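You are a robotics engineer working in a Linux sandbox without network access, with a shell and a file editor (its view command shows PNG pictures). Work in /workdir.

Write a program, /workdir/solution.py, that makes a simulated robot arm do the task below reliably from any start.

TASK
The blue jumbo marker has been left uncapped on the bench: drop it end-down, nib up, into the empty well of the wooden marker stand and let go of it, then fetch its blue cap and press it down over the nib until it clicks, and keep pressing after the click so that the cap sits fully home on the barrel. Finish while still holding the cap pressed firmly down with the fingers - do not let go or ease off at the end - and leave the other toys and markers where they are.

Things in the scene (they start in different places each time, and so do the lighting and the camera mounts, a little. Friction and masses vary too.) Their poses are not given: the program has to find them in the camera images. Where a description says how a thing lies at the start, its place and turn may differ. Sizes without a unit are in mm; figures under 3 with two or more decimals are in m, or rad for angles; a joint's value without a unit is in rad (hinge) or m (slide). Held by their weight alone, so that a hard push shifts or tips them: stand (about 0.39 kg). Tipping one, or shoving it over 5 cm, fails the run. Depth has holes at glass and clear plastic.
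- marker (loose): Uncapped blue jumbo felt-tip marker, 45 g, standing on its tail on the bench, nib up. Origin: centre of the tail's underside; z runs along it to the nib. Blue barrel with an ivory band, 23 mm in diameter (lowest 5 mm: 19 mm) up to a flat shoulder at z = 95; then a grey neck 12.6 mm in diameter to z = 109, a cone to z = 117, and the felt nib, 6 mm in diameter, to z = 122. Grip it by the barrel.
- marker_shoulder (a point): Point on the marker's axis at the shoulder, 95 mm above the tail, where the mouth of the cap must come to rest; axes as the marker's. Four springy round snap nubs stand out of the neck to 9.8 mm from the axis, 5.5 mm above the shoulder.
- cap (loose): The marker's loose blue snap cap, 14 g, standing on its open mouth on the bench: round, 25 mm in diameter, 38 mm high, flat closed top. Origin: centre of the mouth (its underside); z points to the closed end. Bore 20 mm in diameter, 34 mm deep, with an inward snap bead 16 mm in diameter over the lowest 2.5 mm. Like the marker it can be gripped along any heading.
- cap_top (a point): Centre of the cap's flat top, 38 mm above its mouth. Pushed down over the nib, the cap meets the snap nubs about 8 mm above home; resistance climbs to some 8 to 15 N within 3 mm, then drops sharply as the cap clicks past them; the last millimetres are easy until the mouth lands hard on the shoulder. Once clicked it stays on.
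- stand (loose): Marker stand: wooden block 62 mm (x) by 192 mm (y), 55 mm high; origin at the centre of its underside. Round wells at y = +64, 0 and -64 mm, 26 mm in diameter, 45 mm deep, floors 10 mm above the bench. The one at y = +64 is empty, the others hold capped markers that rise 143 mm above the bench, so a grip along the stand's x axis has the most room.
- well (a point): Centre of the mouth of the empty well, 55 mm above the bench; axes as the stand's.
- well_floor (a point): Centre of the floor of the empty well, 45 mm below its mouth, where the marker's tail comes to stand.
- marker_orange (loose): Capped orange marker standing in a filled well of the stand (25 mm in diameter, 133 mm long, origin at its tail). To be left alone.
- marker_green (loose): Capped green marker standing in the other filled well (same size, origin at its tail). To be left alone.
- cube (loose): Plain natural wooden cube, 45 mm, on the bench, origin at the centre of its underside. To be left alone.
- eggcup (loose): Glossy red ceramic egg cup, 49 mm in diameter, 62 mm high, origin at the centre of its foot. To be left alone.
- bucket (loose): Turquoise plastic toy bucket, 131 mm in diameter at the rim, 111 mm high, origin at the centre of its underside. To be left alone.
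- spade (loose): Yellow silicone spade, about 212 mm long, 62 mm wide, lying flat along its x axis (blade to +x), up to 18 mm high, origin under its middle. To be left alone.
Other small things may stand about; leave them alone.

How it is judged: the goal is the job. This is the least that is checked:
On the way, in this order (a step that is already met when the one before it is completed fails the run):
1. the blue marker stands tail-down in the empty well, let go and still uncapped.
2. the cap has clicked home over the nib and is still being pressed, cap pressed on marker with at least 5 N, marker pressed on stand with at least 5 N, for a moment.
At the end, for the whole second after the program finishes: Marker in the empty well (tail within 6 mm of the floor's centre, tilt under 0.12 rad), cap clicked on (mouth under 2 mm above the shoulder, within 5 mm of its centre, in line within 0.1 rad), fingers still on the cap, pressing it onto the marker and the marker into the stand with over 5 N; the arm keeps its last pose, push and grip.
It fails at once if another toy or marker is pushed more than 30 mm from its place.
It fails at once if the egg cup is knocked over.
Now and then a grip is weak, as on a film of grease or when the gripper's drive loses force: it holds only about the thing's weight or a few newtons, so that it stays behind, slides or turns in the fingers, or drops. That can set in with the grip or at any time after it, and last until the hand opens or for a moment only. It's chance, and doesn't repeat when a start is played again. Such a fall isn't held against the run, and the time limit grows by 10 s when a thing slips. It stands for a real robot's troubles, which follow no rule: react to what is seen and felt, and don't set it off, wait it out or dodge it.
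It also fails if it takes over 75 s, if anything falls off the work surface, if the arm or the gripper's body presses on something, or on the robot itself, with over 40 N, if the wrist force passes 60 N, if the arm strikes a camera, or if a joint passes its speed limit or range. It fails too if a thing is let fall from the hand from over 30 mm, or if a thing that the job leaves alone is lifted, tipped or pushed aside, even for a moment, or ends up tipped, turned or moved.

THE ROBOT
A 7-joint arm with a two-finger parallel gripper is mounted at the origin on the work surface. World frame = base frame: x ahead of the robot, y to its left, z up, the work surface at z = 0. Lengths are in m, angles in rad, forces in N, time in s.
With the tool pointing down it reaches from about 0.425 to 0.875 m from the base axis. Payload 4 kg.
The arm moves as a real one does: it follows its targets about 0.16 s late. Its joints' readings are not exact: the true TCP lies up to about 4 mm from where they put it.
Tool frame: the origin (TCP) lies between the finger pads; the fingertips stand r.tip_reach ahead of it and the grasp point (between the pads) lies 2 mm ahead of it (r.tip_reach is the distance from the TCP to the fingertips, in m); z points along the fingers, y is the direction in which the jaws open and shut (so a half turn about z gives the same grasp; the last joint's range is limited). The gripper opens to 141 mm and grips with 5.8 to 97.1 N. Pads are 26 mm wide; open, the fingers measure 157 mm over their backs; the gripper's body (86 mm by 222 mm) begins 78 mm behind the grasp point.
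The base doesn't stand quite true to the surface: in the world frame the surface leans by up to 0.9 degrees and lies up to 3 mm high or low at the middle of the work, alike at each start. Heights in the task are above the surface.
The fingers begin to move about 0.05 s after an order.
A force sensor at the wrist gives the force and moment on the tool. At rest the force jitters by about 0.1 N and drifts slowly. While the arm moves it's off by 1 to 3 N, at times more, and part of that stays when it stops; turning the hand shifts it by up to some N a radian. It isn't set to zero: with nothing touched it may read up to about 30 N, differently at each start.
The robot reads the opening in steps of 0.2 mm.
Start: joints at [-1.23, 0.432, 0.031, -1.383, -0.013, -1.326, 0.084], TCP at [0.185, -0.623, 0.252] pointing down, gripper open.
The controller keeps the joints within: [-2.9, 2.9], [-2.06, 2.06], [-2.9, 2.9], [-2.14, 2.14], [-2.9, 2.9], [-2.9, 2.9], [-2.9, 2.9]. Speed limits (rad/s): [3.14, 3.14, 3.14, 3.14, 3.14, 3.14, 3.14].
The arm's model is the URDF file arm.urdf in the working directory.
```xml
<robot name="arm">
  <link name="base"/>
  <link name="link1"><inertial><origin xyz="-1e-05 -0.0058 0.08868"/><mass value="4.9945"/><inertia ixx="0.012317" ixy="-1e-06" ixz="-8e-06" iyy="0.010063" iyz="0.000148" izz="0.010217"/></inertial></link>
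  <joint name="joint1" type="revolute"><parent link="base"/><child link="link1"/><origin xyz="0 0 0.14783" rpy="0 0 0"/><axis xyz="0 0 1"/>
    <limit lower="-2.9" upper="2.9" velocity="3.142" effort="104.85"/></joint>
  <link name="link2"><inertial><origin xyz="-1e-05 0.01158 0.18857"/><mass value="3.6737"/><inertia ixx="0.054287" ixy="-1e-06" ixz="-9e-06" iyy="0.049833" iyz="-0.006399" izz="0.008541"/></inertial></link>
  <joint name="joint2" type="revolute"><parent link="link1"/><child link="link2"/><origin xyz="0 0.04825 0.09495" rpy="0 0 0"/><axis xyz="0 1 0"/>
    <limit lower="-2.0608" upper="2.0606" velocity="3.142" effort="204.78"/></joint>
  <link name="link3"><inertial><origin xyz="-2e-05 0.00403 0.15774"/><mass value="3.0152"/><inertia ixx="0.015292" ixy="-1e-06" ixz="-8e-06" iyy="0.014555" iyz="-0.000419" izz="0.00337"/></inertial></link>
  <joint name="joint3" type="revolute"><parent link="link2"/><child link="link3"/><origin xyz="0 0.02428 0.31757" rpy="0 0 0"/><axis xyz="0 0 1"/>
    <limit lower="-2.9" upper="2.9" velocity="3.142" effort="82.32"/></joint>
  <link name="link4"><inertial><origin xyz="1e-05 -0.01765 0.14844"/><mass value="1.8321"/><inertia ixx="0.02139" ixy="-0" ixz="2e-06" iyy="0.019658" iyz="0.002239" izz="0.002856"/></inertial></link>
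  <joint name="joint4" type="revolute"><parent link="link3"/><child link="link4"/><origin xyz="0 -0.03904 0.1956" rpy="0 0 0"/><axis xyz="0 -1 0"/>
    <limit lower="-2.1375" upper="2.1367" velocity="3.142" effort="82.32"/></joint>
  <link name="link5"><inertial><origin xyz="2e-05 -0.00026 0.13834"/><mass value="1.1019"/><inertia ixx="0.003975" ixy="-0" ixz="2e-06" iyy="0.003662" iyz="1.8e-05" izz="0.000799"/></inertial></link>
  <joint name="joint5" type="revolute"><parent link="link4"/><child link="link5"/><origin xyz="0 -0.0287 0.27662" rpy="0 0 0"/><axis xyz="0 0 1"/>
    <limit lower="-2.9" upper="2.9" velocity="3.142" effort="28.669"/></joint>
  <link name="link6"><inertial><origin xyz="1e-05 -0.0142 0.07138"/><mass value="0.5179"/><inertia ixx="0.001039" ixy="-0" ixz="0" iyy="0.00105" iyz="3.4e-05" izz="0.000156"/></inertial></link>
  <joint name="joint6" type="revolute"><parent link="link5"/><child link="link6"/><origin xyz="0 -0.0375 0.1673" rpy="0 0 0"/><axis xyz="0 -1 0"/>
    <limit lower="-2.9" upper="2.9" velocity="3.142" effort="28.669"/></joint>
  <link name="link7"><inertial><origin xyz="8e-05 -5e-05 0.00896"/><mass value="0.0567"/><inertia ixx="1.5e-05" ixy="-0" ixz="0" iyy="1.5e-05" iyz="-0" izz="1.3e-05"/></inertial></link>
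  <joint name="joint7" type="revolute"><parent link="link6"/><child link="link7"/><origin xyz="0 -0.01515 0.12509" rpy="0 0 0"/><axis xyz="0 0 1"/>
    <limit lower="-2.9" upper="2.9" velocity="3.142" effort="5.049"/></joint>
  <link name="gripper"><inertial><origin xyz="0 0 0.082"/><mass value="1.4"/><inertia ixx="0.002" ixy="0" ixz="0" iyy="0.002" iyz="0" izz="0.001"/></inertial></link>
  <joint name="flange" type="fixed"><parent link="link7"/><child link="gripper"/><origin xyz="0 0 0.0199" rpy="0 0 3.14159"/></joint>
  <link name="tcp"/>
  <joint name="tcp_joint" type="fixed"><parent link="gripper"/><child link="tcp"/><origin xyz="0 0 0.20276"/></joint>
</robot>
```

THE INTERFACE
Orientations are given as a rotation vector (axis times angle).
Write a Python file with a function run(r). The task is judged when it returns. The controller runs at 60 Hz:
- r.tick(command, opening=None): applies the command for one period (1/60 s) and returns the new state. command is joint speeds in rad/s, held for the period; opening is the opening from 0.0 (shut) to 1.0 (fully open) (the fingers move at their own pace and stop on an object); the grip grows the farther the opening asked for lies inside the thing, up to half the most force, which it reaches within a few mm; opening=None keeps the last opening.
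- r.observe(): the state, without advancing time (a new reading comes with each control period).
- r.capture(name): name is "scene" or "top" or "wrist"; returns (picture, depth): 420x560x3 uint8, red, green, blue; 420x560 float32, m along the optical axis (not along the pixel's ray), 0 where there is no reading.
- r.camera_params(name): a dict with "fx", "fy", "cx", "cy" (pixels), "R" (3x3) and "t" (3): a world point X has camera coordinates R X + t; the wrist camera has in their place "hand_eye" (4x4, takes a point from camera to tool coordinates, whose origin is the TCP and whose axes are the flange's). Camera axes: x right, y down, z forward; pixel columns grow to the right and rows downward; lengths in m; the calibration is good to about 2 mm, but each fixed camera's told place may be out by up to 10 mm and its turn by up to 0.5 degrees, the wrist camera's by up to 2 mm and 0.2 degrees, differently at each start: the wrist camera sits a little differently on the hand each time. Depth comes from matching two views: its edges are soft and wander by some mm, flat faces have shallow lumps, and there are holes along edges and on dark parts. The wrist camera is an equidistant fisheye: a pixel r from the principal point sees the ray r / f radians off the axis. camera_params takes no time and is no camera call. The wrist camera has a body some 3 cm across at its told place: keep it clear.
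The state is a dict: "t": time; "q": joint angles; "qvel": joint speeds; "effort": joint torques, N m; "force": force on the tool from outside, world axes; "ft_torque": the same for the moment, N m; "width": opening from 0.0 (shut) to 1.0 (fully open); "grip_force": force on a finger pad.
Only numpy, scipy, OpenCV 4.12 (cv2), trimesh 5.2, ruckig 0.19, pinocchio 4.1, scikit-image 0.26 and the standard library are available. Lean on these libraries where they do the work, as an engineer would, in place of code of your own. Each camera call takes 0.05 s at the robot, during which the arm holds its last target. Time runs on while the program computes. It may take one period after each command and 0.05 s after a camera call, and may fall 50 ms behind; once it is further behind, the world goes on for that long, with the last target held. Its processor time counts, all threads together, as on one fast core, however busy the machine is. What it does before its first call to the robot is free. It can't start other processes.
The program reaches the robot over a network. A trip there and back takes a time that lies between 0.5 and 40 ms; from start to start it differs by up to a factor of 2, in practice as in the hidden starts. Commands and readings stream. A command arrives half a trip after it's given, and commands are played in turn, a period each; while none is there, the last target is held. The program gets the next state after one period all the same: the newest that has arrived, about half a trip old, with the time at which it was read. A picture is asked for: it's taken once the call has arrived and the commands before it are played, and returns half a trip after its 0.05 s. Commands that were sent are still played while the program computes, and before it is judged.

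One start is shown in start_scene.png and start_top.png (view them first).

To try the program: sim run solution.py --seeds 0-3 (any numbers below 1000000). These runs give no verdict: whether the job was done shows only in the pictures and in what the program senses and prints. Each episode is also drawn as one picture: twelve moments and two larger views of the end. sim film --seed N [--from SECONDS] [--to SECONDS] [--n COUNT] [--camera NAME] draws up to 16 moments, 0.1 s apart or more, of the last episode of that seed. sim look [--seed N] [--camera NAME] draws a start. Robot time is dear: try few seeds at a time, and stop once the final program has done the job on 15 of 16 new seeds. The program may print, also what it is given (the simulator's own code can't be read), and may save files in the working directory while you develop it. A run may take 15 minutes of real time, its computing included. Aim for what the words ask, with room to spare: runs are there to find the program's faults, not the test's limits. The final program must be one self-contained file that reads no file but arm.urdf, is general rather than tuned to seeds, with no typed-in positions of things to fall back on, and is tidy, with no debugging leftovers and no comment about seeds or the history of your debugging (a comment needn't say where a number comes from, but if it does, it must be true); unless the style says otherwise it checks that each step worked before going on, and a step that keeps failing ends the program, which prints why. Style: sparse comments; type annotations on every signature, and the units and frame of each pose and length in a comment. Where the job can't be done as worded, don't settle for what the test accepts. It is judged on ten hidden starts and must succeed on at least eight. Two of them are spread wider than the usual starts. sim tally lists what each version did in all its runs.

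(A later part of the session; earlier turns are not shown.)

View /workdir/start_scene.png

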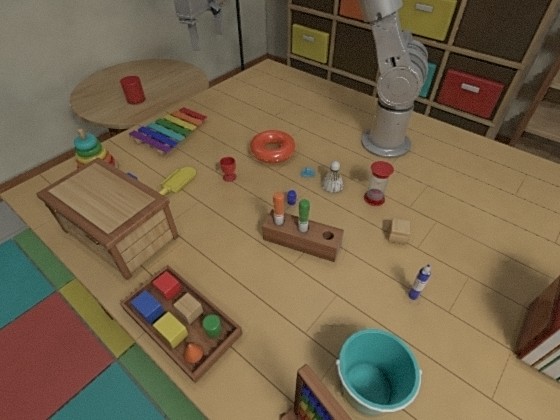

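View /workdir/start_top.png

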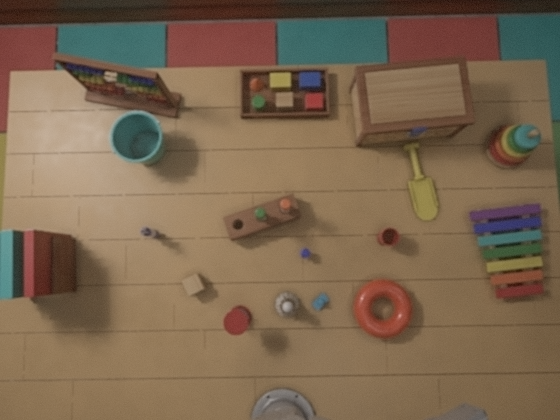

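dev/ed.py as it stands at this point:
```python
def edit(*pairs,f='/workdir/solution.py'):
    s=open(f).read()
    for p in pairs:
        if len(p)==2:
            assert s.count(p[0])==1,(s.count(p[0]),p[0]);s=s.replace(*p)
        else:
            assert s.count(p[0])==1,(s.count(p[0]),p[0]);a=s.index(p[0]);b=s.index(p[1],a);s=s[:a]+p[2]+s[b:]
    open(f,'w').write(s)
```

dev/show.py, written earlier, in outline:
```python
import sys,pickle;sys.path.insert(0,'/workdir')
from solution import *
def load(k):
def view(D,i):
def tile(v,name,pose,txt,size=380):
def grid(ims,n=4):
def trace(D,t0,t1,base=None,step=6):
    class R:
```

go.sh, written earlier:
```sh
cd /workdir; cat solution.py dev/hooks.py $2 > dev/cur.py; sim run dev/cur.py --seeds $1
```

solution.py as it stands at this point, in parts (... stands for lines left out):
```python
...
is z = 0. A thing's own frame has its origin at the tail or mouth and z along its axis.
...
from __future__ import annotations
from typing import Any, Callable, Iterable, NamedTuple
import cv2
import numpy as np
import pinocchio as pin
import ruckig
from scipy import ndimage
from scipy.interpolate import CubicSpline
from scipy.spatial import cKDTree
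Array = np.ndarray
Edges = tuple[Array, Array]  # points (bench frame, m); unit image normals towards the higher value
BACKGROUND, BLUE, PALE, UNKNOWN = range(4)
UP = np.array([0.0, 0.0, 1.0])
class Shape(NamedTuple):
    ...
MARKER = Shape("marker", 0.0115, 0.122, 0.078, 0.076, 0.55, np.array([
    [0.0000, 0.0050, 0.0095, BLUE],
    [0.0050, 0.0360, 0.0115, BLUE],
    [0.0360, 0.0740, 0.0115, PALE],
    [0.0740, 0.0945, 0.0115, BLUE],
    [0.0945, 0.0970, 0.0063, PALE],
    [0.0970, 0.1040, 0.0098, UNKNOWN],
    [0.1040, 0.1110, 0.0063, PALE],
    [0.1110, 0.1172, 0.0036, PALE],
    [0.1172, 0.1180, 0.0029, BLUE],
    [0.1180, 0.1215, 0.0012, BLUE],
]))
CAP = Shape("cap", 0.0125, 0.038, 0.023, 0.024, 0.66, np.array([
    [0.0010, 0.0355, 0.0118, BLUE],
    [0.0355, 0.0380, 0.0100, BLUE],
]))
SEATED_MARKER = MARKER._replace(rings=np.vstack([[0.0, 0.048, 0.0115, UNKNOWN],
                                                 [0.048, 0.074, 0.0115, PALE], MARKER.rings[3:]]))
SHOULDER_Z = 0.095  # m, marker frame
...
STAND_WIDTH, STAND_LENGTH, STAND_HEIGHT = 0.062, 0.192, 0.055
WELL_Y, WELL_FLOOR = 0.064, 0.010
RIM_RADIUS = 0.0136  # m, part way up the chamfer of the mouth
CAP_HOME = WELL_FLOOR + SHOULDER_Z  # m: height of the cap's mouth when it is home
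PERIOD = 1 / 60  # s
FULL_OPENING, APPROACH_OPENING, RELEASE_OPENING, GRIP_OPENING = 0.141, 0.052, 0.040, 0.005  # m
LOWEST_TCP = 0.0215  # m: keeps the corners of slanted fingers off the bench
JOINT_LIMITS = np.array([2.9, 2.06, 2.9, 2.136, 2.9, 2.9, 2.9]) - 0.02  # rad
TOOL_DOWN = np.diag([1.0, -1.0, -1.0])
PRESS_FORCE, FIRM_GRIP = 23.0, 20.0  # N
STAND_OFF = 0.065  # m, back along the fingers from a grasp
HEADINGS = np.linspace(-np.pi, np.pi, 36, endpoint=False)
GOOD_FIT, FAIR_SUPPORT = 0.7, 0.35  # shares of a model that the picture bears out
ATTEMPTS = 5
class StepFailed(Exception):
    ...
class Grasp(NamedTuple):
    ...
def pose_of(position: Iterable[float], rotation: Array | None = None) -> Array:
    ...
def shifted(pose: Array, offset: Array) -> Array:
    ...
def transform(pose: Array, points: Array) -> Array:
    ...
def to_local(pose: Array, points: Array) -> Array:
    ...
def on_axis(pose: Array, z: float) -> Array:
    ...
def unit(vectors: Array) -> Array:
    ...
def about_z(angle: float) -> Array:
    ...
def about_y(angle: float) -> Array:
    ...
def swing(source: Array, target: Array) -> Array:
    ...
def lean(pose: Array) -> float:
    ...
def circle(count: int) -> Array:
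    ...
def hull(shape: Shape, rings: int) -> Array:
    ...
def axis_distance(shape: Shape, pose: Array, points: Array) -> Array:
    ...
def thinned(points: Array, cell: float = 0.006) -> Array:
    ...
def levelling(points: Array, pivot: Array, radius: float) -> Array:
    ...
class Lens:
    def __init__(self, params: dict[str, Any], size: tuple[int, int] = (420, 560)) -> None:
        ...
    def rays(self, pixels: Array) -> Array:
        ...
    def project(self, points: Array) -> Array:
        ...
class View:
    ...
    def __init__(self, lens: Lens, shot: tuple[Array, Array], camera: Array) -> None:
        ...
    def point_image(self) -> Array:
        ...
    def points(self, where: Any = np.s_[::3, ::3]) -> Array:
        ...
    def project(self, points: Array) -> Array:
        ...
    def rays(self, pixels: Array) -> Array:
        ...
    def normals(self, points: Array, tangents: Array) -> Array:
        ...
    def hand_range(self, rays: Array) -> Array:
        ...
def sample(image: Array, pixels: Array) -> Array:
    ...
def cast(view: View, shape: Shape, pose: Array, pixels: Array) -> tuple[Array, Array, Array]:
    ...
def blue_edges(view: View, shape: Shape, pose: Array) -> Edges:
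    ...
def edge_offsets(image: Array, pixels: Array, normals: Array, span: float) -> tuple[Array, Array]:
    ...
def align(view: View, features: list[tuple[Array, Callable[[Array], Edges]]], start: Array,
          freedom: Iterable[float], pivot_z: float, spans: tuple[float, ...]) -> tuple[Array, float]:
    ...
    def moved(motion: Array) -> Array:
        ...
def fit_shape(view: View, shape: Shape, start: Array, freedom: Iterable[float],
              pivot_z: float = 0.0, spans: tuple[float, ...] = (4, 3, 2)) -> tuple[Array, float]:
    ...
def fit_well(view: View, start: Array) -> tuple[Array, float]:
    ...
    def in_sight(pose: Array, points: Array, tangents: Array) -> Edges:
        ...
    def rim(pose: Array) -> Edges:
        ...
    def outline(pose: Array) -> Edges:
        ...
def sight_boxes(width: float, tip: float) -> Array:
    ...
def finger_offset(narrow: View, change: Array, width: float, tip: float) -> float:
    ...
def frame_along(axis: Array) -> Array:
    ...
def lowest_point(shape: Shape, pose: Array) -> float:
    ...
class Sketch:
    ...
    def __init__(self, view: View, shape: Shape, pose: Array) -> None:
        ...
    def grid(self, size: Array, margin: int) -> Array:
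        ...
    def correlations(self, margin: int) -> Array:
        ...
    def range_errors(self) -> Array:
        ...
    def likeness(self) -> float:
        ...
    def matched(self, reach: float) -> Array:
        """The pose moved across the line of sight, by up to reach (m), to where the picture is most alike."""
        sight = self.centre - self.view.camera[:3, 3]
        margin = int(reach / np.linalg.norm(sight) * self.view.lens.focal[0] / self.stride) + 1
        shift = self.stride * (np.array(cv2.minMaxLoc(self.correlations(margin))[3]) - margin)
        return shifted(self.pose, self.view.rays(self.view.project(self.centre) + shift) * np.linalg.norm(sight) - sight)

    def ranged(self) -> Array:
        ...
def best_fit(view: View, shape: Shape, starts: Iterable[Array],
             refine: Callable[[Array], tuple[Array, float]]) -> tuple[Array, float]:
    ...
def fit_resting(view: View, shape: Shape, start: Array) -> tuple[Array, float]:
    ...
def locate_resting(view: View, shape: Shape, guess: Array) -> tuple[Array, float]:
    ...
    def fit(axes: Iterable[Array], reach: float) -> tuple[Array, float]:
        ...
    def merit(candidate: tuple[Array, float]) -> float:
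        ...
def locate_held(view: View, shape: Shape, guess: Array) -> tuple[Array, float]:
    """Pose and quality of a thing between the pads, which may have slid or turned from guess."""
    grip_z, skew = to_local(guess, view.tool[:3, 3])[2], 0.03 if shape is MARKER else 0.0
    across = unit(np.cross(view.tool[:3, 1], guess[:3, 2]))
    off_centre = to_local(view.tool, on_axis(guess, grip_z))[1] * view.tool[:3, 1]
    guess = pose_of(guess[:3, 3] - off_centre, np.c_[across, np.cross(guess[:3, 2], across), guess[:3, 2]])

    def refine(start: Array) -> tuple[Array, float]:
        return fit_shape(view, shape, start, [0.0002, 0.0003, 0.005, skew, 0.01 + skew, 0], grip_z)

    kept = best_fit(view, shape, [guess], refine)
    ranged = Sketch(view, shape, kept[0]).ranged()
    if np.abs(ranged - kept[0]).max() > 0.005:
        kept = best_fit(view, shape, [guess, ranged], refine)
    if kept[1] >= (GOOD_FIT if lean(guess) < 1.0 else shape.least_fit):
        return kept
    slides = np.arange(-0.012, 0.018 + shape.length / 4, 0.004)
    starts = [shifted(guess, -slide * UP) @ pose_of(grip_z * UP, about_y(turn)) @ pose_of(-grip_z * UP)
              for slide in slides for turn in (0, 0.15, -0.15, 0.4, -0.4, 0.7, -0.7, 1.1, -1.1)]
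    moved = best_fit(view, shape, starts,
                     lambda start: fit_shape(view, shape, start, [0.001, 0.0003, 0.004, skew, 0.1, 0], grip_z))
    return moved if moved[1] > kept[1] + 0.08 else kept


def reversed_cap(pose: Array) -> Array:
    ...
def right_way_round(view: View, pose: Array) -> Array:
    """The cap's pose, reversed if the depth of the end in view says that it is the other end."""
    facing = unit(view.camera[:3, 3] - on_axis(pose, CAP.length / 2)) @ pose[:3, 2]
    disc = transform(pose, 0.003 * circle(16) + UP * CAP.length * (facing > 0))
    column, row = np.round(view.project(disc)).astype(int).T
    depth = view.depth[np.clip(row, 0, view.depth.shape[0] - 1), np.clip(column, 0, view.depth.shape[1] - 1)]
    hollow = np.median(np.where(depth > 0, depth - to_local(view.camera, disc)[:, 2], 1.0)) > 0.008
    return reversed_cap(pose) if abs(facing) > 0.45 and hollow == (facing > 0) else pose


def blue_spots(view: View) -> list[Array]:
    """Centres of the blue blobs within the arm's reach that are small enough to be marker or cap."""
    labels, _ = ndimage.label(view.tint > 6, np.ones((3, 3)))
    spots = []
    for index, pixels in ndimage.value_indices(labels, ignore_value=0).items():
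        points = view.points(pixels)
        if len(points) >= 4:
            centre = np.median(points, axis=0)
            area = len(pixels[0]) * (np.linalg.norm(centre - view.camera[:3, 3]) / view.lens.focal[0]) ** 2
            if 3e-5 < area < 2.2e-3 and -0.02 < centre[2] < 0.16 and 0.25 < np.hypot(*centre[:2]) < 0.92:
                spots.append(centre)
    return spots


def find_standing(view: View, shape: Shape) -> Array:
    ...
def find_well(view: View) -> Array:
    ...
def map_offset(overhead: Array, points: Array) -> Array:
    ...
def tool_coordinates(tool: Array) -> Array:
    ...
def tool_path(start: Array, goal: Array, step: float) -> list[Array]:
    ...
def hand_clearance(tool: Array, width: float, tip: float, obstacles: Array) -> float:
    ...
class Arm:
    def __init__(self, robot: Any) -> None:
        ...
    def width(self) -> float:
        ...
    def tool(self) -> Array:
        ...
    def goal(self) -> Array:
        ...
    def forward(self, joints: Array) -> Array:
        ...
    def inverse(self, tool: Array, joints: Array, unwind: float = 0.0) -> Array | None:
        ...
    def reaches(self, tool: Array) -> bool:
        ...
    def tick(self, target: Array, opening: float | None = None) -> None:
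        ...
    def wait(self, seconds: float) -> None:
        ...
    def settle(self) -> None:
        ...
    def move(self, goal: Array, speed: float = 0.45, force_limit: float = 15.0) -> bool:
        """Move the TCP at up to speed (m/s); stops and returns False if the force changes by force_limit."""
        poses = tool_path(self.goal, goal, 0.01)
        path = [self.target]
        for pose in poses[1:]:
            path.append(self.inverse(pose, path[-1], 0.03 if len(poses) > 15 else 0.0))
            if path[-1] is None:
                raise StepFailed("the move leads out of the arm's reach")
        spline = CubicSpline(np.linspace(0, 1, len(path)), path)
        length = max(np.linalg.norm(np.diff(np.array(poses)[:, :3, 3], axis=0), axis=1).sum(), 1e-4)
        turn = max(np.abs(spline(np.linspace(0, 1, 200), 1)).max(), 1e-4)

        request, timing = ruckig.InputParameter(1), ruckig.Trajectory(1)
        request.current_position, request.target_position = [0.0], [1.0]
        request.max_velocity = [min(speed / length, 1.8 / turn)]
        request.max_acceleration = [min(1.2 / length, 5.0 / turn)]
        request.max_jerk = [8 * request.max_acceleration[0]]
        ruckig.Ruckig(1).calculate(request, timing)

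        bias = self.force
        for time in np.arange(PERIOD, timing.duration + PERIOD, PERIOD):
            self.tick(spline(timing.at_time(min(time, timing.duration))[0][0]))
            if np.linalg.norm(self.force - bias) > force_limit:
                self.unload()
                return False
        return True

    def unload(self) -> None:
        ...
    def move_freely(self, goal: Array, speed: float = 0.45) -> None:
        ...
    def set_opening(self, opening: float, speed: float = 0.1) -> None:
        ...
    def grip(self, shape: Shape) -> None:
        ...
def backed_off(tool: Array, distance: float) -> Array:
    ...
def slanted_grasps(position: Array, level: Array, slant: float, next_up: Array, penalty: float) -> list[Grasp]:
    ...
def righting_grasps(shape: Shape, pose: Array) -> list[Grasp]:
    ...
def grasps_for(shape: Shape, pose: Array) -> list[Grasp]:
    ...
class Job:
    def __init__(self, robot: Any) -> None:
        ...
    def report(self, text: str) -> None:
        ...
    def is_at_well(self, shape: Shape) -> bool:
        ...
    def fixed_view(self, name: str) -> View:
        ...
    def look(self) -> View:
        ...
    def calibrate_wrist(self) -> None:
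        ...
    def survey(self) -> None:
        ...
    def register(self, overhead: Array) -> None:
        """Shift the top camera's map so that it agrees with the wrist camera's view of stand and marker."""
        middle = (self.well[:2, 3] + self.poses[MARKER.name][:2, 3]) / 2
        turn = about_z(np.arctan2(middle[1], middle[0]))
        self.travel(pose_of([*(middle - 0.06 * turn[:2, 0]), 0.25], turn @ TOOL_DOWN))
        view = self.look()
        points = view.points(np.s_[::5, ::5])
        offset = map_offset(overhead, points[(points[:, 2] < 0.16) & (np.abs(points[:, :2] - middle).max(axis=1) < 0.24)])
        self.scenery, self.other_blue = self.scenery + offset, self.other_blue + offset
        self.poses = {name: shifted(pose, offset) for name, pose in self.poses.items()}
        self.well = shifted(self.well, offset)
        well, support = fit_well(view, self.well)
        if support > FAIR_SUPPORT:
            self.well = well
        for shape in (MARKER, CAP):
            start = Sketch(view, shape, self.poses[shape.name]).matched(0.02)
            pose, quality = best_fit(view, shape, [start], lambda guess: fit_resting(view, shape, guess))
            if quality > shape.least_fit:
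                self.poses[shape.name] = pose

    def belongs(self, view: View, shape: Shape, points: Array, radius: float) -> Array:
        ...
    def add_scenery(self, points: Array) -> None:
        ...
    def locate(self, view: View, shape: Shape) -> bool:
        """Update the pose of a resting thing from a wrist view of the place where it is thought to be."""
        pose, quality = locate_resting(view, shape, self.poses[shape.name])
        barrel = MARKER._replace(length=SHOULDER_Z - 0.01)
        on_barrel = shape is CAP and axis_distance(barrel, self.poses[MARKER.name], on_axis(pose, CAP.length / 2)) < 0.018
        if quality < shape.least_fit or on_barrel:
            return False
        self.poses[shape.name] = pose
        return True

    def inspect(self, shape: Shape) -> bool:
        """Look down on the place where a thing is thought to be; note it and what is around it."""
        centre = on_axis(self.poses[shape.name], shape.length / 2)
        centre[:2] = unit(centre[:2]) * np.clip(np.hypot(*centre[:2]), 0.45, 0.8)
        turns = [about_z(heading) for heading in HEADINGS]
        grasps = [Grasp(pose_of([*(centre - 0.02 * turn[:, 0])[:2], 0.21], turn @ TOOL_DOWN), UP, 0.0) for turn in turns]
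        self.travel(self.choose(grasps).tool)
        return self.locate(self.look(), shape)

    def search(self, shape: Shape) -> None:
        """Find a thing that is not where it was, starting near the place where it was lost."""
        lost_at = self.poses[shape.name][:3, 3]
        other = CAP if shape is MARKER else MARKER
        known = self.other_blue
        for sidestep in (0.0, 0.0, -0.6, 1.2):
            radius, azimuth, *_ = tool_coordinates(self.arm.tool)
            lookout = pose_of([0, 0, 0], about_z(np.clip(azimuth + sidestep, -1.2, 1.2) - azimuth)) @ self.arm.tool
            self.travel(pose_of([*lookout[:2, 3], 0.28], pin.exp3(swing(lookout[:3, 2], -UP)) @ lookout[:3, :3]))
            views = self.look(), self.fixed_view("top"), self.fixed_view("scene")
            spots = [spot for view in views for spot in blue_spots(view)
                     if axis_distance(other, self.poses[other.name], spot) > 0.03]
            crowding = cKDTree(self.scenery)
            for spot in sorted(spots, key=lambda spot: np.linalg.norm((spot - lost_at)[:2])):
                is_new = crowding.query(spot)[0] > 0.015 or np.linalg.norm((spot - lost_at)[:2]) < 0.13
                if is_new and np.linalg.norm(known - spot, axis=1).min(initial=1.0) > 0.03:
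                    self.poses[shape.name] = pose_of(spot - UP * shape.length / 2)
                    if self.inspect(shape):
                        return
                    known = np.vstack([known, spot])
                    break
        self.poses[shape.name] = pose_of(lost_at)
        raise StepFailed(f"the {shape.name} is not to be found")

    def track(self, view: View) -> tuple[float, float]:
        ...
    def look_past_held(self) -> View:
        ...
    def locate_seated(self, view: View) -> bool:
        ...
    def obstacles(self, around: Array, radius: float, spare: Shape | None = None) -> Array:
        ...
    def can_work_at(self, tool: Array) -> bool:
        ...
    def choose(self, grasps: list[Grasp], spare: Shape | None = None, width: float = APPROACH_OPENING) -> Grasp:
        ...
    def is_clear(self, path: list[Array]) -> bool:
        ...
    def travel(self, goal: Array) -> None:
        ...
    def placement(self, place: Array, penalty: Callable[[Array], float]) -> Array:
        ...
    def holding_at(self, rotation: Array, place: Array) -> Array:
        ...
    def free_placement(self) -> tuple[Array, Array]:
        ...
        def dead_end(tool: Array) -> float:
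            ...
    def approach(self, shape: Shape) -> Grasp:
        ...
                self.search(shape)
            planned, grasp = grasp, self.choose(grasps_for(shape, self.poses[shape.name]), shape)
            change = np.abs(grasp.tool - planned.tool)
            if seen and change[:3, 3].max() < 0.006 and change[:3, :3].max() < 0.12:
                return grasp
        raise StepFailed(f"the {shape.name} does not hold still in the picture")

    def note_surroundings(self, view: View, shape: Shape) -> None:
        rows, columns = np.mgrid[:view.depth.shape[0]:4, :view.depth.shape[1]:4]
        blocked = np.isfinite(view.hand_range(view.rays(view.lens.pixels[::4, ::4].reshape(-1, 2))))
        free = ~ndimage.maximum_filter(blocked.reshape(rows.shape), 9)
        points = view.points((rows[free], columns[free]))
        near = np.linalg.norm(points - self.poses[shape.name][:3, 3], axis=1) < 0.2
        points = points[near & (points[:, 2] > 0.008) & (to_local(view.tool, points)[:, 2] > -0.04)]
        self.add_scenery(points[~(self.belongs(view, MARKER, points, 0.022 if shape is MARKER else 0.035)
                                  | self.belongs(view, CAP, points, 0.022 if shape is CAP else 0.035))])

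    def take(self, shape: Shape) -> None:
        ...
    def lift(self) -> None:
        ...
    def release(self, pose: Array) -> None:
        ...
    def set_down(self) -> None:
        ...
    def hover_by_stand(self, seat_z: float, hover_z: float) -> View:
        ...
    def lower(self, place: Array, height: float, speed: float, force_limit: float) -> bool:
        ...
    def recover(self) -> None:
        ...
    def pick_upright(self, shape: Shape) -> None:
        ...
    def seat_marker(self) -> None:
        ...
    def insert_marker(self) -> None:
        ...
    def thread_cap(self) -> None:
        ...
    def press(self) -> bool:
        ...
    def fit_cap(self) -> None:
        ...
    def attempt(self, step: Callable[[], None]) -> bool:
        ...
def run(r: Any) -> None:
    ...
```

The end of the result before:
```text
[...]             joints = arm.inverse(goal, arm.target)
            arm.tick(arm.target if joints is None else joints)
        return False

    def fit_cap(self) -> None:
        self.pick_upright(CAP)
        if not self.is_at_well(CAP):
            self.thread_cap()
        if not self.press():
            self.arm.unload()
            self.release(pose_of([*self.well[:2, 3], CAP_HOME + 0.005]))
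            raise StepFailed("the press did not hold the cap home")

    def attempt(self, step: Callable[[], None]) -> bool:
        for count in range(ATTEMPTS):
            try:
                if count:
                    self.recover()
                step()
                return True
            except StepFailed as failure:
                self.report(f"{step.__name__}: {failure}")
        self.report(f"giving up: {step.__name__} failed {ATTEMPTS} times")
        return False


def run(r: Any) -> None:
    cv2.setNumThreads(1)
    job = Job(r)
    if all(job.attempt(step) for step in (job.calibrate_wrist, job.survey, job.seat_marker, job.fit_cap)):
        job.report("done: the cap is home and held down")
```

```bash
cd /workdir; cat > dev/e9.py <<'E'
from ed import edit
edit(
('''        return shifted(self.pose, self.view.rays(self.view.project(self.centre) + shift) * np.linalg.norm(sight) - sight)
''','''        ray = self.view.rays(self.view.project(self.centre) + shift)
        return shifted(self.pose, ray * np.linalg.norm(sight) - sight)
'''),
('''        offset = map_offset(overhead, points[(points[:, 2] < 0.16) & (np.abs(points[:, :2] - middle).max(axis=1) < 0.24)])
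''','''        near = (points[:, 2] < 0.16) & (np.abs(points[:, :2] - middle).max(axis=1) < 0.24)
        offset = map_offset(overhead, points[near])
'''),
('''        on_barrel = shape''','''            return False
        self.poses[shape.name] = pose''','''        on_barrel = axis_distance(barrel, self.poses[MARKER.name], on_axis(pose, shape.length / 2)) < 0.018
        if quality < shape.least_fit or (shape is CAP and on_barrel):
'''),
('''        """Look down on the place where a thing is thought to be; note it and what is around it."""''','''        """Look down on the place where a thing is thought to be, and locate it."""'''),
('        turns = [about_z(heading)','        return self.locate(self.look(), shape)','''        turns = [about_z(heading) @ TOOL_DOWN for heading in HEADINGS]
        tools = [pose_of([*(centre - 0.02 * turn[:, 0])[:2], 0.21], turn) for turn in turns]
        self.travel(self.choose([Grasp(tool, UP, 0.0) for tool in tools]).tool)
'''),
('            radius, azimuth, *_ = tool_coordinates(self.arm.tool)','            azimuth = tool_coordinates(self.arm.tool)[1]'),
('self.poses[other.name], spot) > 0.03]','self.poses[other.name], spot) > (0.017 if view is views[0] else 0.03)]'),
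('''    def note_surroundings(self, view: View, shape: Shape) -> None:
''','''    def note_surroundings(self, view: View, shape: Shape) -> None:
        """Add what the wrist camera sees around a thing to the scenery."""
        self.scenery = self.scenery[axis_distance(shape, self.poses[shape.name], self.scenery) > shape.radius + 0.003]
'''),
('''    hollow = np.median(''','\n\ndef blue_spots','''    if np.mean(depth > 0) > 0.3:
        hollow = np.median((depth - to_local(view.camera, disc)[:, 2])[depth > 0]) > 0.0055
    else:
        whole = view.project(transform(pose, 0.7 * hull(CAP, 3) + 0.15 * CAP.length * UP))
        hollow = sample(view.brightness, view.project(disc)).mean() < 0.6 * np.median(sample(view.brightness, whole))
    return reversed_cap(pose) if abs(facing) > 0.38 and hollow == (facing > 0) else pose
'''),
('reversed if the depth of the end in view says that it is the other end','reversed if the end in view turns out to be the other end'),
)
E
python dev/e9.py; cat > dev/t7.py <<'E'
from show import *
cv2.setNumThreads(1)
for k in (20308,36191,11431):
    D=load(k)
    for w,i,n,p in D['marks']:
        sh=MARKER if n=='marker' else CAP
        if w!='track' or lean(p)>.3:continue
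        v=view(D,i);o=[]
        for sl,tu in ((.004,0),(.008,0),(.012,0),(.02,0),(0,.15),(0,-.15),(.005,.4)):
            g=shifted(p,sl*UP);gz=to_local(g,v.tool[:3,3])[2];g=g@pose_of(gz*UP,about_y(tu))@pose_of(-gz*UP)
            q,s=locate_held(v,sh,g);o.append(f'{np.linalg.norm((q-p)[:2,3])*1e3:.1f}/{(q-p)[2,3]*1e3:.0f}/{np.linalg.norm((q-p)[:3,2]):.2f}/q{s:.2f}')
        print(k,i,n[0],*o)
E
python dev/t7.py; cat > dev/y.py <<'E'
FAULT=('cap','lift',1.0,20,32)
E
cat dev/fault.py >> dev/y.py; cat >> dev/y.py <<'E'
_rw=right_way_round
def right_way_round(view,pose):
    f=unit(view.camera[:3,3]-on_axis(pose,.019))@pose[:3,2];d=transform(pose,.003*circle(16)+UP*.038*(f>0));z=sample(view.depth,view.project(d).round())
    o=_rw(view,pose);print('      facing',round(f,2),np.median(z-to_local(view.camera,d)[:,2])*1e3,np.mean(z>0),o is not pose);return o
def _rev(s,o,a,t):
    if lean(s.poses['cap'])>1 and 'rev' not in _F:_F['rev']=1;s.poses['cap']=reversed_cap(s.poses['cap']);print('REVERSED')
_wrap(Job,'search',_rev)
E
sh dev/go.sh 7 dev/y.py | tail -n +14
```

```text
20308 5 m 0.3/0/0.00/q0.81 0.2/0/0.00/q0.79 0.3/0/0.00/q0.79 0.4/0/0.00/q0.78 0.2/0/0.00/q0.81 0.2/0/0.00/q0.81 0.1/1/0.00/q0.81
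20308 6 m 0.0/0/0.00/q0.89 0.0/0/0.00/q0.89 1.1/3/0.02/q0.77 0.4/-1/0.00/q0.90 0.3/-1/0.00/q0.90 0.3/-1/0.00/q0.89 0.3/-1/0.00/q0.90
20308 7 m 0.1/0/0.00/q0.88 0.4/1/0.01/q0.84 0.2/-1/0.00/q0.89 0.2/-1/0.00/q0.89 0.3/-1/0.00/q0.90 0.3/-1/0.00/q0.89 0.3/-1/0.00/q0.89
20308 10 c 0.0/0/0.00/q0.91 0.0/0/0.00/q0.91 0.3/-1/0.01/q0.92 0.4/-1/0.01/q0.92 3.6/-1/0.15/q0.71 3.1/3/0.15/q0.72 0.2/-1/0.00/q0.92
36191 6 m 1.2/2/0.02/q0.76 1.3/3/0.02/q0.75 2.0/4/0.03/q0.71 0.3/-1/0.00/q0.79 0.2/-1/0.00/q0.78 0.2/-1/0.00/q0.78 0.1/-0/0.01/q0.81
36191 7 m 1.3/3/0.02/q0.76 1.3/3/0.02/q0.75 1.8/4/0.03/q0.70 0.4/-1/0.00/q0.74 0.4/-1/0.00/q0.75 0.4/-1/0.00/q0.75 0.2/-1/0.00/q0.75
36191 8 m 1.4/3/0.02/q0.74 1.4/3/0.02/q0.72 2.2/4/0.03/q0.67 0.3/-1/0.00/q0.74 0.3/-1/0.00/q0.75 0.3/-1/0.00/q0.74 0.2/-1/0.00/q0.74
36191 11 c 0.0/0/0.00/q0.96 0.0/0/0.00/q0.96 3.8/-7/0.00/q0.73 0.4/-1/0.01/q0.96 3.6/-1/0.15/q0.74 3.0/3/0.15/q0.76 0.3/-1/0.00/q0.97
11431 5 m 0.1/0/0.00/q0.85 0.1/0/0.00/q0.85 0.2/-1/0.00/q0.85 0.2/-1/0.00/q0.85 0.1/-0/0.00/q0.85 0.1/-0/0.00/q0.85 0.2/-1/0.00/q0.85
11431 16 m 0.0/0/0.00/q0.83 0.1/0/0.00/q0.82 0.3/-1/0.00/q0.84 0.5/-1/0.00/q0.84 0.2/-1/0.01/q0.84 0.2/-1/0.01/q0.84 0.0/0/0.00/q0.83
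11431 18 m 0.1/0/0.00/q0.77 0.0/-0/0.00/q0.77 0.1/-0/0.00/q0.77 0.1/0/0.00/q0.77 0.2/-1/0.00/q0.77 0.2/-1/0.00/q0.77 0.2/-1/0.00/q0.77
11431 19 m 0.0/0/0.00/q0.88 0.0/0/0.00/q0.88 0.8/2/0.01/q0.76 0.2/-1/0.00/q0.89 0.2/-1/0.00/q0.88 0.2/-1/0.00/q0.88 0.2/-1/0.00/q0.88
11431 20 m 0.1/0/0.00/q0.82 0.3/0/0.00/q0.81 0.8/3/0.01/q0.71 0.2/-2/0.01/q0.82 0.2/-1/0.00/q0.82 0.2/-1/0.00/q0.82 0.0/-0/0.00/q0.82
11431 23 c 0.0/0/0.00/q0.96 0.0/0/0.00/q0.96 3.1/-6/0.01/q0.78 0.5/-2/0.02/q0.96 3.6/-1/0.15/q0.74 3.1/3/0.15/q0.72 0.3/-1/0.01/q0.96
11431 24 c 0.0/0/0.00/q0.92 0.0/0/0.00/q0.92 0.1/0/0.00/q0.87 0.2/-1/0.01/q0.93 3.6/-1/0.15/q0.72 3.1/3/0.15/q0.70 0.3/-1/0.01/q0.93
          facing 0.94 -0.2976642989076239 1.0 False
     23.5 s     #9 locate cap [525.7 237.    0. ] [  0.   0. 100.] True q0.95
     26.9 s     #10 track cap [525.7 237.1  11.7] [ -0.1  -0.5 100. ] hand[ 0.3 -0.1 22.6] [-0.6 -0. ] q0.98
     26.9 s  cap lifted; it slid 0.3 mm and turned 0.01 rad
    FAULT 27.8917
     28.5 s  fit_cap: nothing is left between the fingers
          facing -0.11 5.23793947641979 0.75 False
     32.0 s     #14 locate cap [498.4 233.   12.5] [-99.3 -11.6   0. ] True q0.37 q0.98
    REVERSED
          facing 0.3 -261.5129168039617 0.3125 False
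     34.3 s     #15 locate cap [459.2 230.2  12.5] [99.1 13.4 -0. ] True q0.92
     37.6 s     #16 track cap [459.  230.4  23.8] [99.1 13.4  0.1] hand[-19.1   0.1   9. ] [100.    0.1] q0.88
     37.6 s  cap lifted; it slid 0.1 mm and turned 0.00 rad
     39.9 s     #17 track cap [467.6 249.1  43. ] [ 86.6 -50.1   0.3] hand[-19.1   0.2   9. ] [100.    0.1] q0.86
          facing 0.44 9.268686348968103 0.9375 True
     47.4 s     #18 locate cap [503.  229.4  12.5] [-87.3  48.8  -0. ] True q0.88
          facing 0.31 -1.3442743368090038 1.0 False
     50.0 s     #19 locate cap [504.1 227.5  12.5] [-86.1  50.9  -0. ] True q0.94
     52.6 s  fit_cap: poor grip: 25.1 mm wide, 1 N
          facing 0.3 -0.4432379496257244 1.0 False
     55.4 s     #20 locate cap [504.  227.5  12.5] [-85.6  51.8  -0. ] True q0.94
     58.8 s     #21 track cap [503.8 227.7  23.9] [-85.5  51.8   0. ] hand[-19.    0.    8.9] [100.   0.] q0.90
     58.8 s  cap lifted; it slid 0.3 mm and turned 0.00 rad
     61.0 s     #22 track cap [496.2 225.2  42.9] [-64.3  76.6   0.1] hand[-19.   -0.    8.9] [100.   0.] q0.94
          facing 0.88 -1.2663287166959358 0.9375 False
     65.8 s     #23 locate cap [498.5 224.4  12.5] [-65.6  75.5   0. ] True q0.90
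     69.1 s     #24 track cap [498.3 223.7  24.6] [-65.6  75.5  -0.3] hand[-10.7  -0.1  23.1] [70.8  0. ] q0.81
     69.1 s  cap lifted; it slid 0.5 mm and turned 0.00 rad
    ^^^^^^^^^^^^^^^^^^^^^^^^^^^^^^^^^^^
      File "/workdir/dev/cur.py", line 1344, in _t2
        return _tick(s,c,o)
      File "/workdir/dev/cur.py", line 1297, in tick
        if _D['log'] and _D['log'][-1]['t']>TMAX: raise TimeoutError
                                                  ^^^^^^^^^^^^^^^^^^
    TimeoutError
    
    saved 71145
seed 7 drawn, picture: /workdir/pics/film_65_7.png
1 run
```

```bash
cd /workdir; cat > dev/e10.py <<'E'
from ed import edit
edit(('np.mean(depth > 0) > 0.3','np.mean(depth > 0) > 0.7'),('abs(facing) > 0.38','abs(facing) > 0.25'),('> 0.0055','> 0.004'),
('''    if kept[1] >= (GOOD_FIT if lean(guess) < 1.0 else shape.least_fit):
''','''    if kept[1] >= shape.least_fit + 0.2 * (lean(guess) < 1.0) and np.abs(kept[0] - guess)[:3, 3].max() < 0.0025:
'''),('kept[1] + 0.08','kept[1] + 0.04'))
E
python dev/e10.py; python dev/t7.py; cat > dev/t8.py <<'E'
from show import *
D=load(71145);ims=[]
for w,i,n,p in D['marks']:
    if n=='cap':
        v=view(D,i);a=right_way_round(v,p);b=right_way_round(v,reversed_cap(p));print(i,w,a[:3,2],b[:3,2]);ims.append(tile(v,n,p,str(i),300))
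grid(ims,5)
E
python dev/t8.py
```

View /workdir/m.png

```text
20308 5 m 0.3/0/0.00/q0.81 0.2/0/0.00/q0.79 0.3/0/0.00/q0.79 0.4/0/0.00/q0.78 0.2/0/0.00/q0.81 0.2/0/0.00/q0.81 0.1/1/0.00/q0.81
20308 6 m 0.0/0/0.00/q0.89 0.0/0/0.00/q0.89 0.3/-1/0.00/q0.90 0.4/-1/0.00/q0.90 0.3/-1/0.00/q0.90 0.3/-1/0.00/q0.89 0.3/-1/0.00/q0.90
20308 7 m 0.1/0/0.00/q0.88 0.2/-0/0.00/q0.89 0.2/-1/0.00/q0.89 0.2/-1/0.00/q0.89 0.3/-1/0.00/q0.90 0.3/-1/0.00/q0.89 0.3/-1/0.00/q0.89
20308 10 c 0.0/0/0.00/q0.91 0.0/0/0.00/q0.91 0.3/-1/0.01/q0.92 0.4/-1/0.01/q0.92 0.2/-1/0.00/q0.92 0.2/-1/0.00/q0.92 0.2/-1/0.00/q0.92
36191 6 m 1.2/2/0.02/q0.76 0.2/-1/0.00/q0.80 0.3/-1/0.00/q0.78 0.3/-1/0.00/q0.79 0.2/-1/0.00/q0.78 0.2/-1/0.00/q0.78 0.1/-0/0.01/q0.81
36191 7 m 1.3/3/0.02/q0.76 1.3/3/0.02/q0.75 0.4/-1/0.00/q0.74 0.4/-1/0.00/q0.74 0.4/-1/0.00/q0.75 0.4/-1/0.00/q0.75 0.2/-1/0.00/q0.75
36191 8 m 1.4/3/0.02/q0.74 1.4/3/0.02/q0.72 0.2/-0/0.00/q0.75 0.3/-1/0.00/q0.74 0.3/-1/0.00/q0.75 0.3/-1/0.00/q0.74 0.2/-1/0.00/q0.74
36191 11 c 0.0/0/0.00/q0.96 0.0/0/0.00/q0.96 0.1/1/0.02/q0.96 0.4/-1/0.01/q0.96 0.4/-1/0.00/q0.97 0.1/0/0.01/q0.96 0.3/-1/0.00/q0.97
11431 5 m 0.1/0/0.00/q0.85 0.1/0/0.00/q0.85 0.2/-1/0.00/q0.85 0.2/-1/0.00/q0.85 0.1/-0/0.00/q0.85 0.1/-0/0.00/q0.85 0.2/-1/0.00/q0.85
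11431 16 m 0.0/0/0.00/q0.83 0.1/0/0.00/q0.82 0.3/-1/0.00/q0.84 0.5/-1/0.00/q0.84 0.2/-1/0.01/q0.84 0.2/-1/0.01/q0.84 0.0/0/0.00/q0.83
11431 18 m 0.1/0/0.00/q0.77 0.0/-0/0.00/q0.77 0.1/-0/0.00/q0.77 0.1/0/0.00/q0.77 0.2/-1/0.00/q0.77 0.2/-1/0.00/q0.77 0.2/-1/0.00/q0.77
11431 19 m 0.0/0/0.00/q0.88 0.0/0/0.00/q0.88 0.1/-0/0.00/q0.88 0.2/-1/0.00/q0.89 0.2/-1/0.00/q0.88 0.2/-1/0.00/q0.88 0.2/-1/0.00/q0.88
11431 20 m 0.1/0/0.00/q0.82 0.3/0/0.00/q0.81 0.2/-1/0.01/q0.82 0.2/-2/0.01/q0.82 0.2/-1/0.00/q0.82 0.2/-1/0.00/q0.82 0.0/-0/0.00/q0.82
11431 23 c 0.0/0/0.00/q0.96 0.0/0/0.00/q0.96 0.4/-1/0.02/q0.96 0.5/-2/0.02/q0.96 0.3/-1/0.01/q0.96 0.3/-1/0.01/q0.96 0.3/-1/0.01/q0.96
11431 24 c 0.0/0/0.00/q0.92 0.0/0/0.00/q0.92 0.2/-1/0.01/q0.93 0.2/-1/0.01/q0.93 0.1/-1/0.01/q0.93 0.1/-1/0.01/q0.93 0.3/-1/0.01/q0.93
9 locate [0. 0. 1.] [0. 0. 1.]
10 track [-0. -0.  1.] [-0. -0.  1.]
14 locate [-0.99 -0.12  0.  ] [ 0.99  0.12 -0.  ]
15 locate [-0.99 -0.13  0.  ] [-0.99 -0.13  0.  ]
16 track [-0.99 -0.13 -0.  ] [-0.99 -0.13 -0.  ]
17 track [-0.87  0.5  -0.  ] [-0.87  0.5  -0.  ]
18 locate [-0.87  0.49 -0.  ] [-0.87  0.49 -0.  ]
19 locate [-0.86  0.51 -0.  ] [-0.86  0.51 -0.  ]
20 locate [-0.86  0.52 -0.  ] [-0.86  0.52 -0.  ]
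21 track [-0.86  0.52  0.  ] [-0.86  0.52  0.  ]
22 track [-0.64  0.77  0.  ] [-0.64  0.77  0.  ]
23 locate [-0.66  0.75  0.  ] [-0.66  0.75  0.  ]
24 track [-0.66  0.75 -0.  ] [-0.66  0.75 -0.  ]
```

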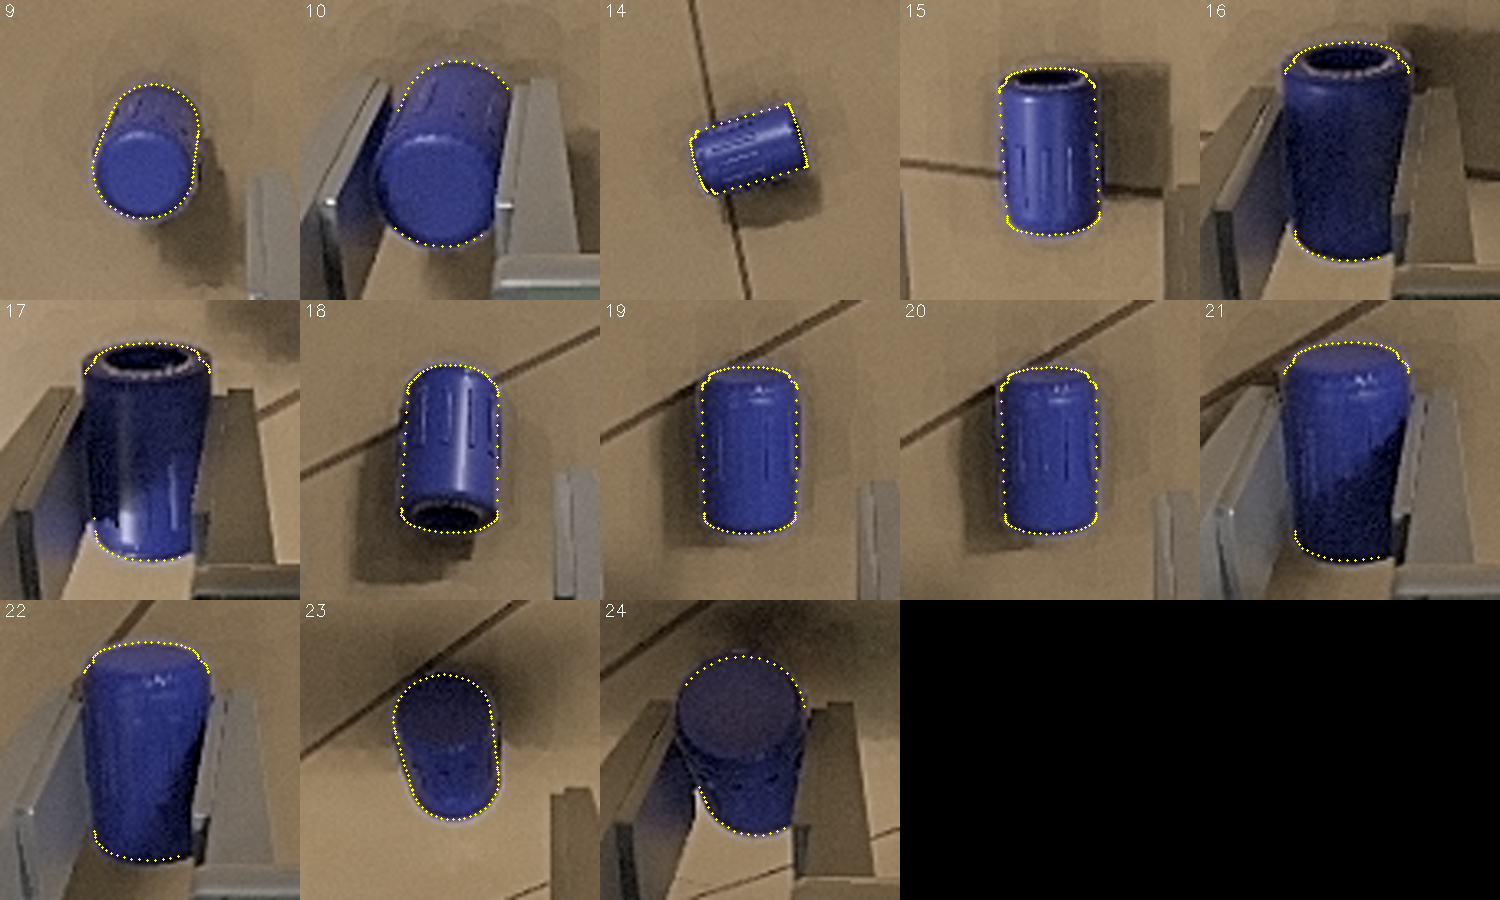

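```bash
cd /workdir; awk 'length>120{print FNR": "$0}' solution.py; python - <<'E'
import ast,re
s=open('/workdir/solution.py').read();t=ast.parse(s)
for n in ast.walk(t):
    if isinstance(n,ast.FunctionDef):
        if n.returns is None or any(a.annotation is None and a.arg!='self' for a in n.args.args):print('untyped',n.name)
        if len(re.findall(r'\b'+n.name+r'\b',s))<2:print('unused',n.name)
for w in set(re.findall(r'\b[A-Z][A-Z_]{3,}\b',s)):
    if len(re.findall(r'\b'+w+r'\b',s))<2:print('unused',w)
E
sim run solution.py --seeds 100-107
```

```text
unused run
unused LOCAL
unused TM_CCORR
unused TM_CCOEFF_NORMED
seed 100: ran (36.96 s, 0.57 s of it while the program computed)
  peaks (forces smoothed over 0.04 s; joint_speed as a share of its limit): {'wrist_N': 21.45, 'joint_speed': 0.25}
  printed:
      1.2 s  wrist camera corrected by +1.4 mm
      9.0 s  marker lifted; it slid 1.9 mm and turned 0.01 rad
     19.3 s  marker stands in the well, leaning 0.007 rad
     25.8 s  cap lifted; it slid 0.2 mm and turned 0.00 rad
     35.6 s  clicked at 8.4 N; pressing with 22.0 N, the cap's mouth +0.0 mm from home
     35.6 s  done: the cap is home and held down
seed 101: ran (41.36 s, 0.62 s of it while the program computed)
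  peaks (forces smoothed over 0.04 s; joint_speed as a share of its limit): {'wrist_N': 21.98, 'joint_speed': 0.29}
  printed:
      1.2 s  wrist camera corrected by +1.1 mm
      9.8 s  marker lifted; it slid 1.7 mm and turned 0.01 rad
     22.0 s  marker stands in the well, leaning 0.011 rad
     28.5 s  cap lifted; it slid 0.3 mm and turned 0.00 rad
     40.0 s  clicked at 8.3 N; pressing with 22.1 N, the cap's mouth -1.0 mm from home
     40.0 s  done: the cap is home and held down
seed 102: ran (43.8 s, 0.56 s of it while the program computed)
  peaks (forces smoothed over 0.04 s; joint_speed as a share of its limit): {'wrist_N': 21.89, 'joint_speed': 0.44}
  printed:
      1.2 s  wrist camera corrected by +0.9 mm
      9.8 s  marker lifted; it slid 0.6 mm and turned 0.01 rad
     19.8 s  marker stands in the well, leaning 0.006 rad
     26.2 s  fit_cap: poor grip: 25.1 mm wide, 2 N
     32.3 s  cap lifted; it slid 0.4 mm and turned 0.00 rad
     42.5 s  clicked at 8.6 N; pressing with 21.9 N, the cap's mouth -0.1 mm from home
     42.5 s  done: the cap is home and held down
seed 103: ran (63.05 s, 0.97 s of it while the program computed)
  peaks (forces smoothed over 0.04 s; joint_speed as a share of its limit): {'wrist_N': 23.24, 'joint_speed': 0.58}
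  printed:
      1.2 s  wrist camera corrected by +0.7 mm
      9.5 s  marker lifted; it slid 1.5 mm and turned 0.01 rad
     15.6 s  the marker caught on the rim
     17.7 s  the marker caught on the rim
     19.8 s  the marker caught on the rim
     21.9 s  the marker caught on the rim
     24.2 s  the marker caught on the rim
     24.2 s  seat_marker: the marker does not enter the well
     35.3 s  marker lifted; it slid 4.8 mm and turned 0.00 rad
     44.7 s  marker stands in the well, leaning 0.005 rad
     51.4 s  cap lifted; it slid 0.9 mm and turned 0.00 rad
     61.7 s  clicked at 7.9 N; pressing with 23.0 N, the cap's mouth -0.9 mm from home
     61.7 s  done: the cap is home and held down
seed 104: ran (43.9 s, 0.55 s of it while the program computed)
  peaks (forces smoothed over 0.04 s; joint_speed as a share of its limit): {'wrist_N': 23.06, 'joint_speed': 0.27}
  printed:
      1.2 s  wrist camera corrected by +1.7 mm
      9.2 s  marker lifted; it slid 2.5 mm and turned 0.01 rad
     19.9 s  marker stands in the well, leaning 0.003 rad
     26.7 s  cap lifted; it slid 1.1 mm and turned 0.00 rad
     35.5 s  fit_cap: the press did not hold the cap home
     42.6 s  clicked at 10.3 N; pressing with 22.7 N, the cap's mouth +0.7 mm from home
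     42.6 s  done: the cap is home and held down
seed 105: ran (48.7 s, 0.62 s of it while the program computed)
  peaks (forces smoothed over 0.04 s; joint_speed as a share of its limit): {'wrist_N': 22.54, 'joint_speed': 0.25}
  printed:
      1.2 s  wrist camera corrected by -0.7 mm
      9.9 s  marker lifted; it slid 1.9 mm and turned 0.01 rad
     20.9 s  marker stands in the well, leaning 0.007 rad
     28.1 s  cap lifted; it slid 0.4 mm and turned 0.00 rad
     38.7 s  fit_cap: the press did not hold the cap home
     47.4 s  clicked at 6.9 N; pressing with 21.7 N, the cap's mouth +0.0 mm from home
     47.4 s  done: the cap is home and held down
seed 106: ran (47.88 s, 0.51 s of it while the program computed)
  peaks (forces smoothed over 0.04 s; joint_speed as a share of its limit): {'wrist_N': 22.03, 'joint_speed': 0.33}
  printed:
      1.2 s  wrist camera corrected by +0.8 mm
      9.2 s  marker lifted; it slid 2.1 mm and turned 0.01 rad
     19.6 s  marker stands in the well, leaning 0.007 rad
     25.1 s  fit_cap: poor grip: 25.1 mm wide, 3 N
     30.4 s  fit_cap: poor grip: 24.9 mm wide, 15 N
     36.5 s  cap lifted; it slid 0.3 mm and turned 0.00 rad
     46.6 s  clicked at 8.9 N; pressing with 22.0 N, the cap's mouth -0.2 mm from home
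     46.6 s  done: the cap is home and held down
seed 107: ran (38.35 s, 0.47 s of it while the program computed)
  peaks (forces smoothed over 0.04 s; joint_speed as a share of its limit): {'wrist_N': 22.49, 'joint_speed': 0.31}
  printed:
      1.2 s  wrist camera corrected by +0.8 mm
      9.7 s  marker lifted; it slid 0.6 mm and turned 0.00 rad
     18.6 s  marker stands in the well, leaning 0.008 rad
     26.6 s  cap lifted; it slid 0.6 mm and turned 0.00 rad
     37.0 s  clicked at 8.4 N; pressing with 22.4 N, the cap's mouth +0.1 mm from home
     37.0 s  done: the cap is home and held down
seed 100 drawn, picture: /workdir/pics/film_73_100.png
seed 101 drawn, picture: /workdir/pics/film_73_101.png
seed 102 drawn, picture: /workdir/pics/film_73_102.png
seed 103 drawn, picture: /workdir/pics/film_73_103.png
seed 104 drawn, picture: /workdir/pics/film_73_104.png
seed 105 drawn, picture: /workdir/pics/film_73_105.png
seed 106 drawn, picture: /workdir/pics/film_73_106.png
seed 107 drawn, picture: /workdir/pics/film_73_107.png
8 run
```

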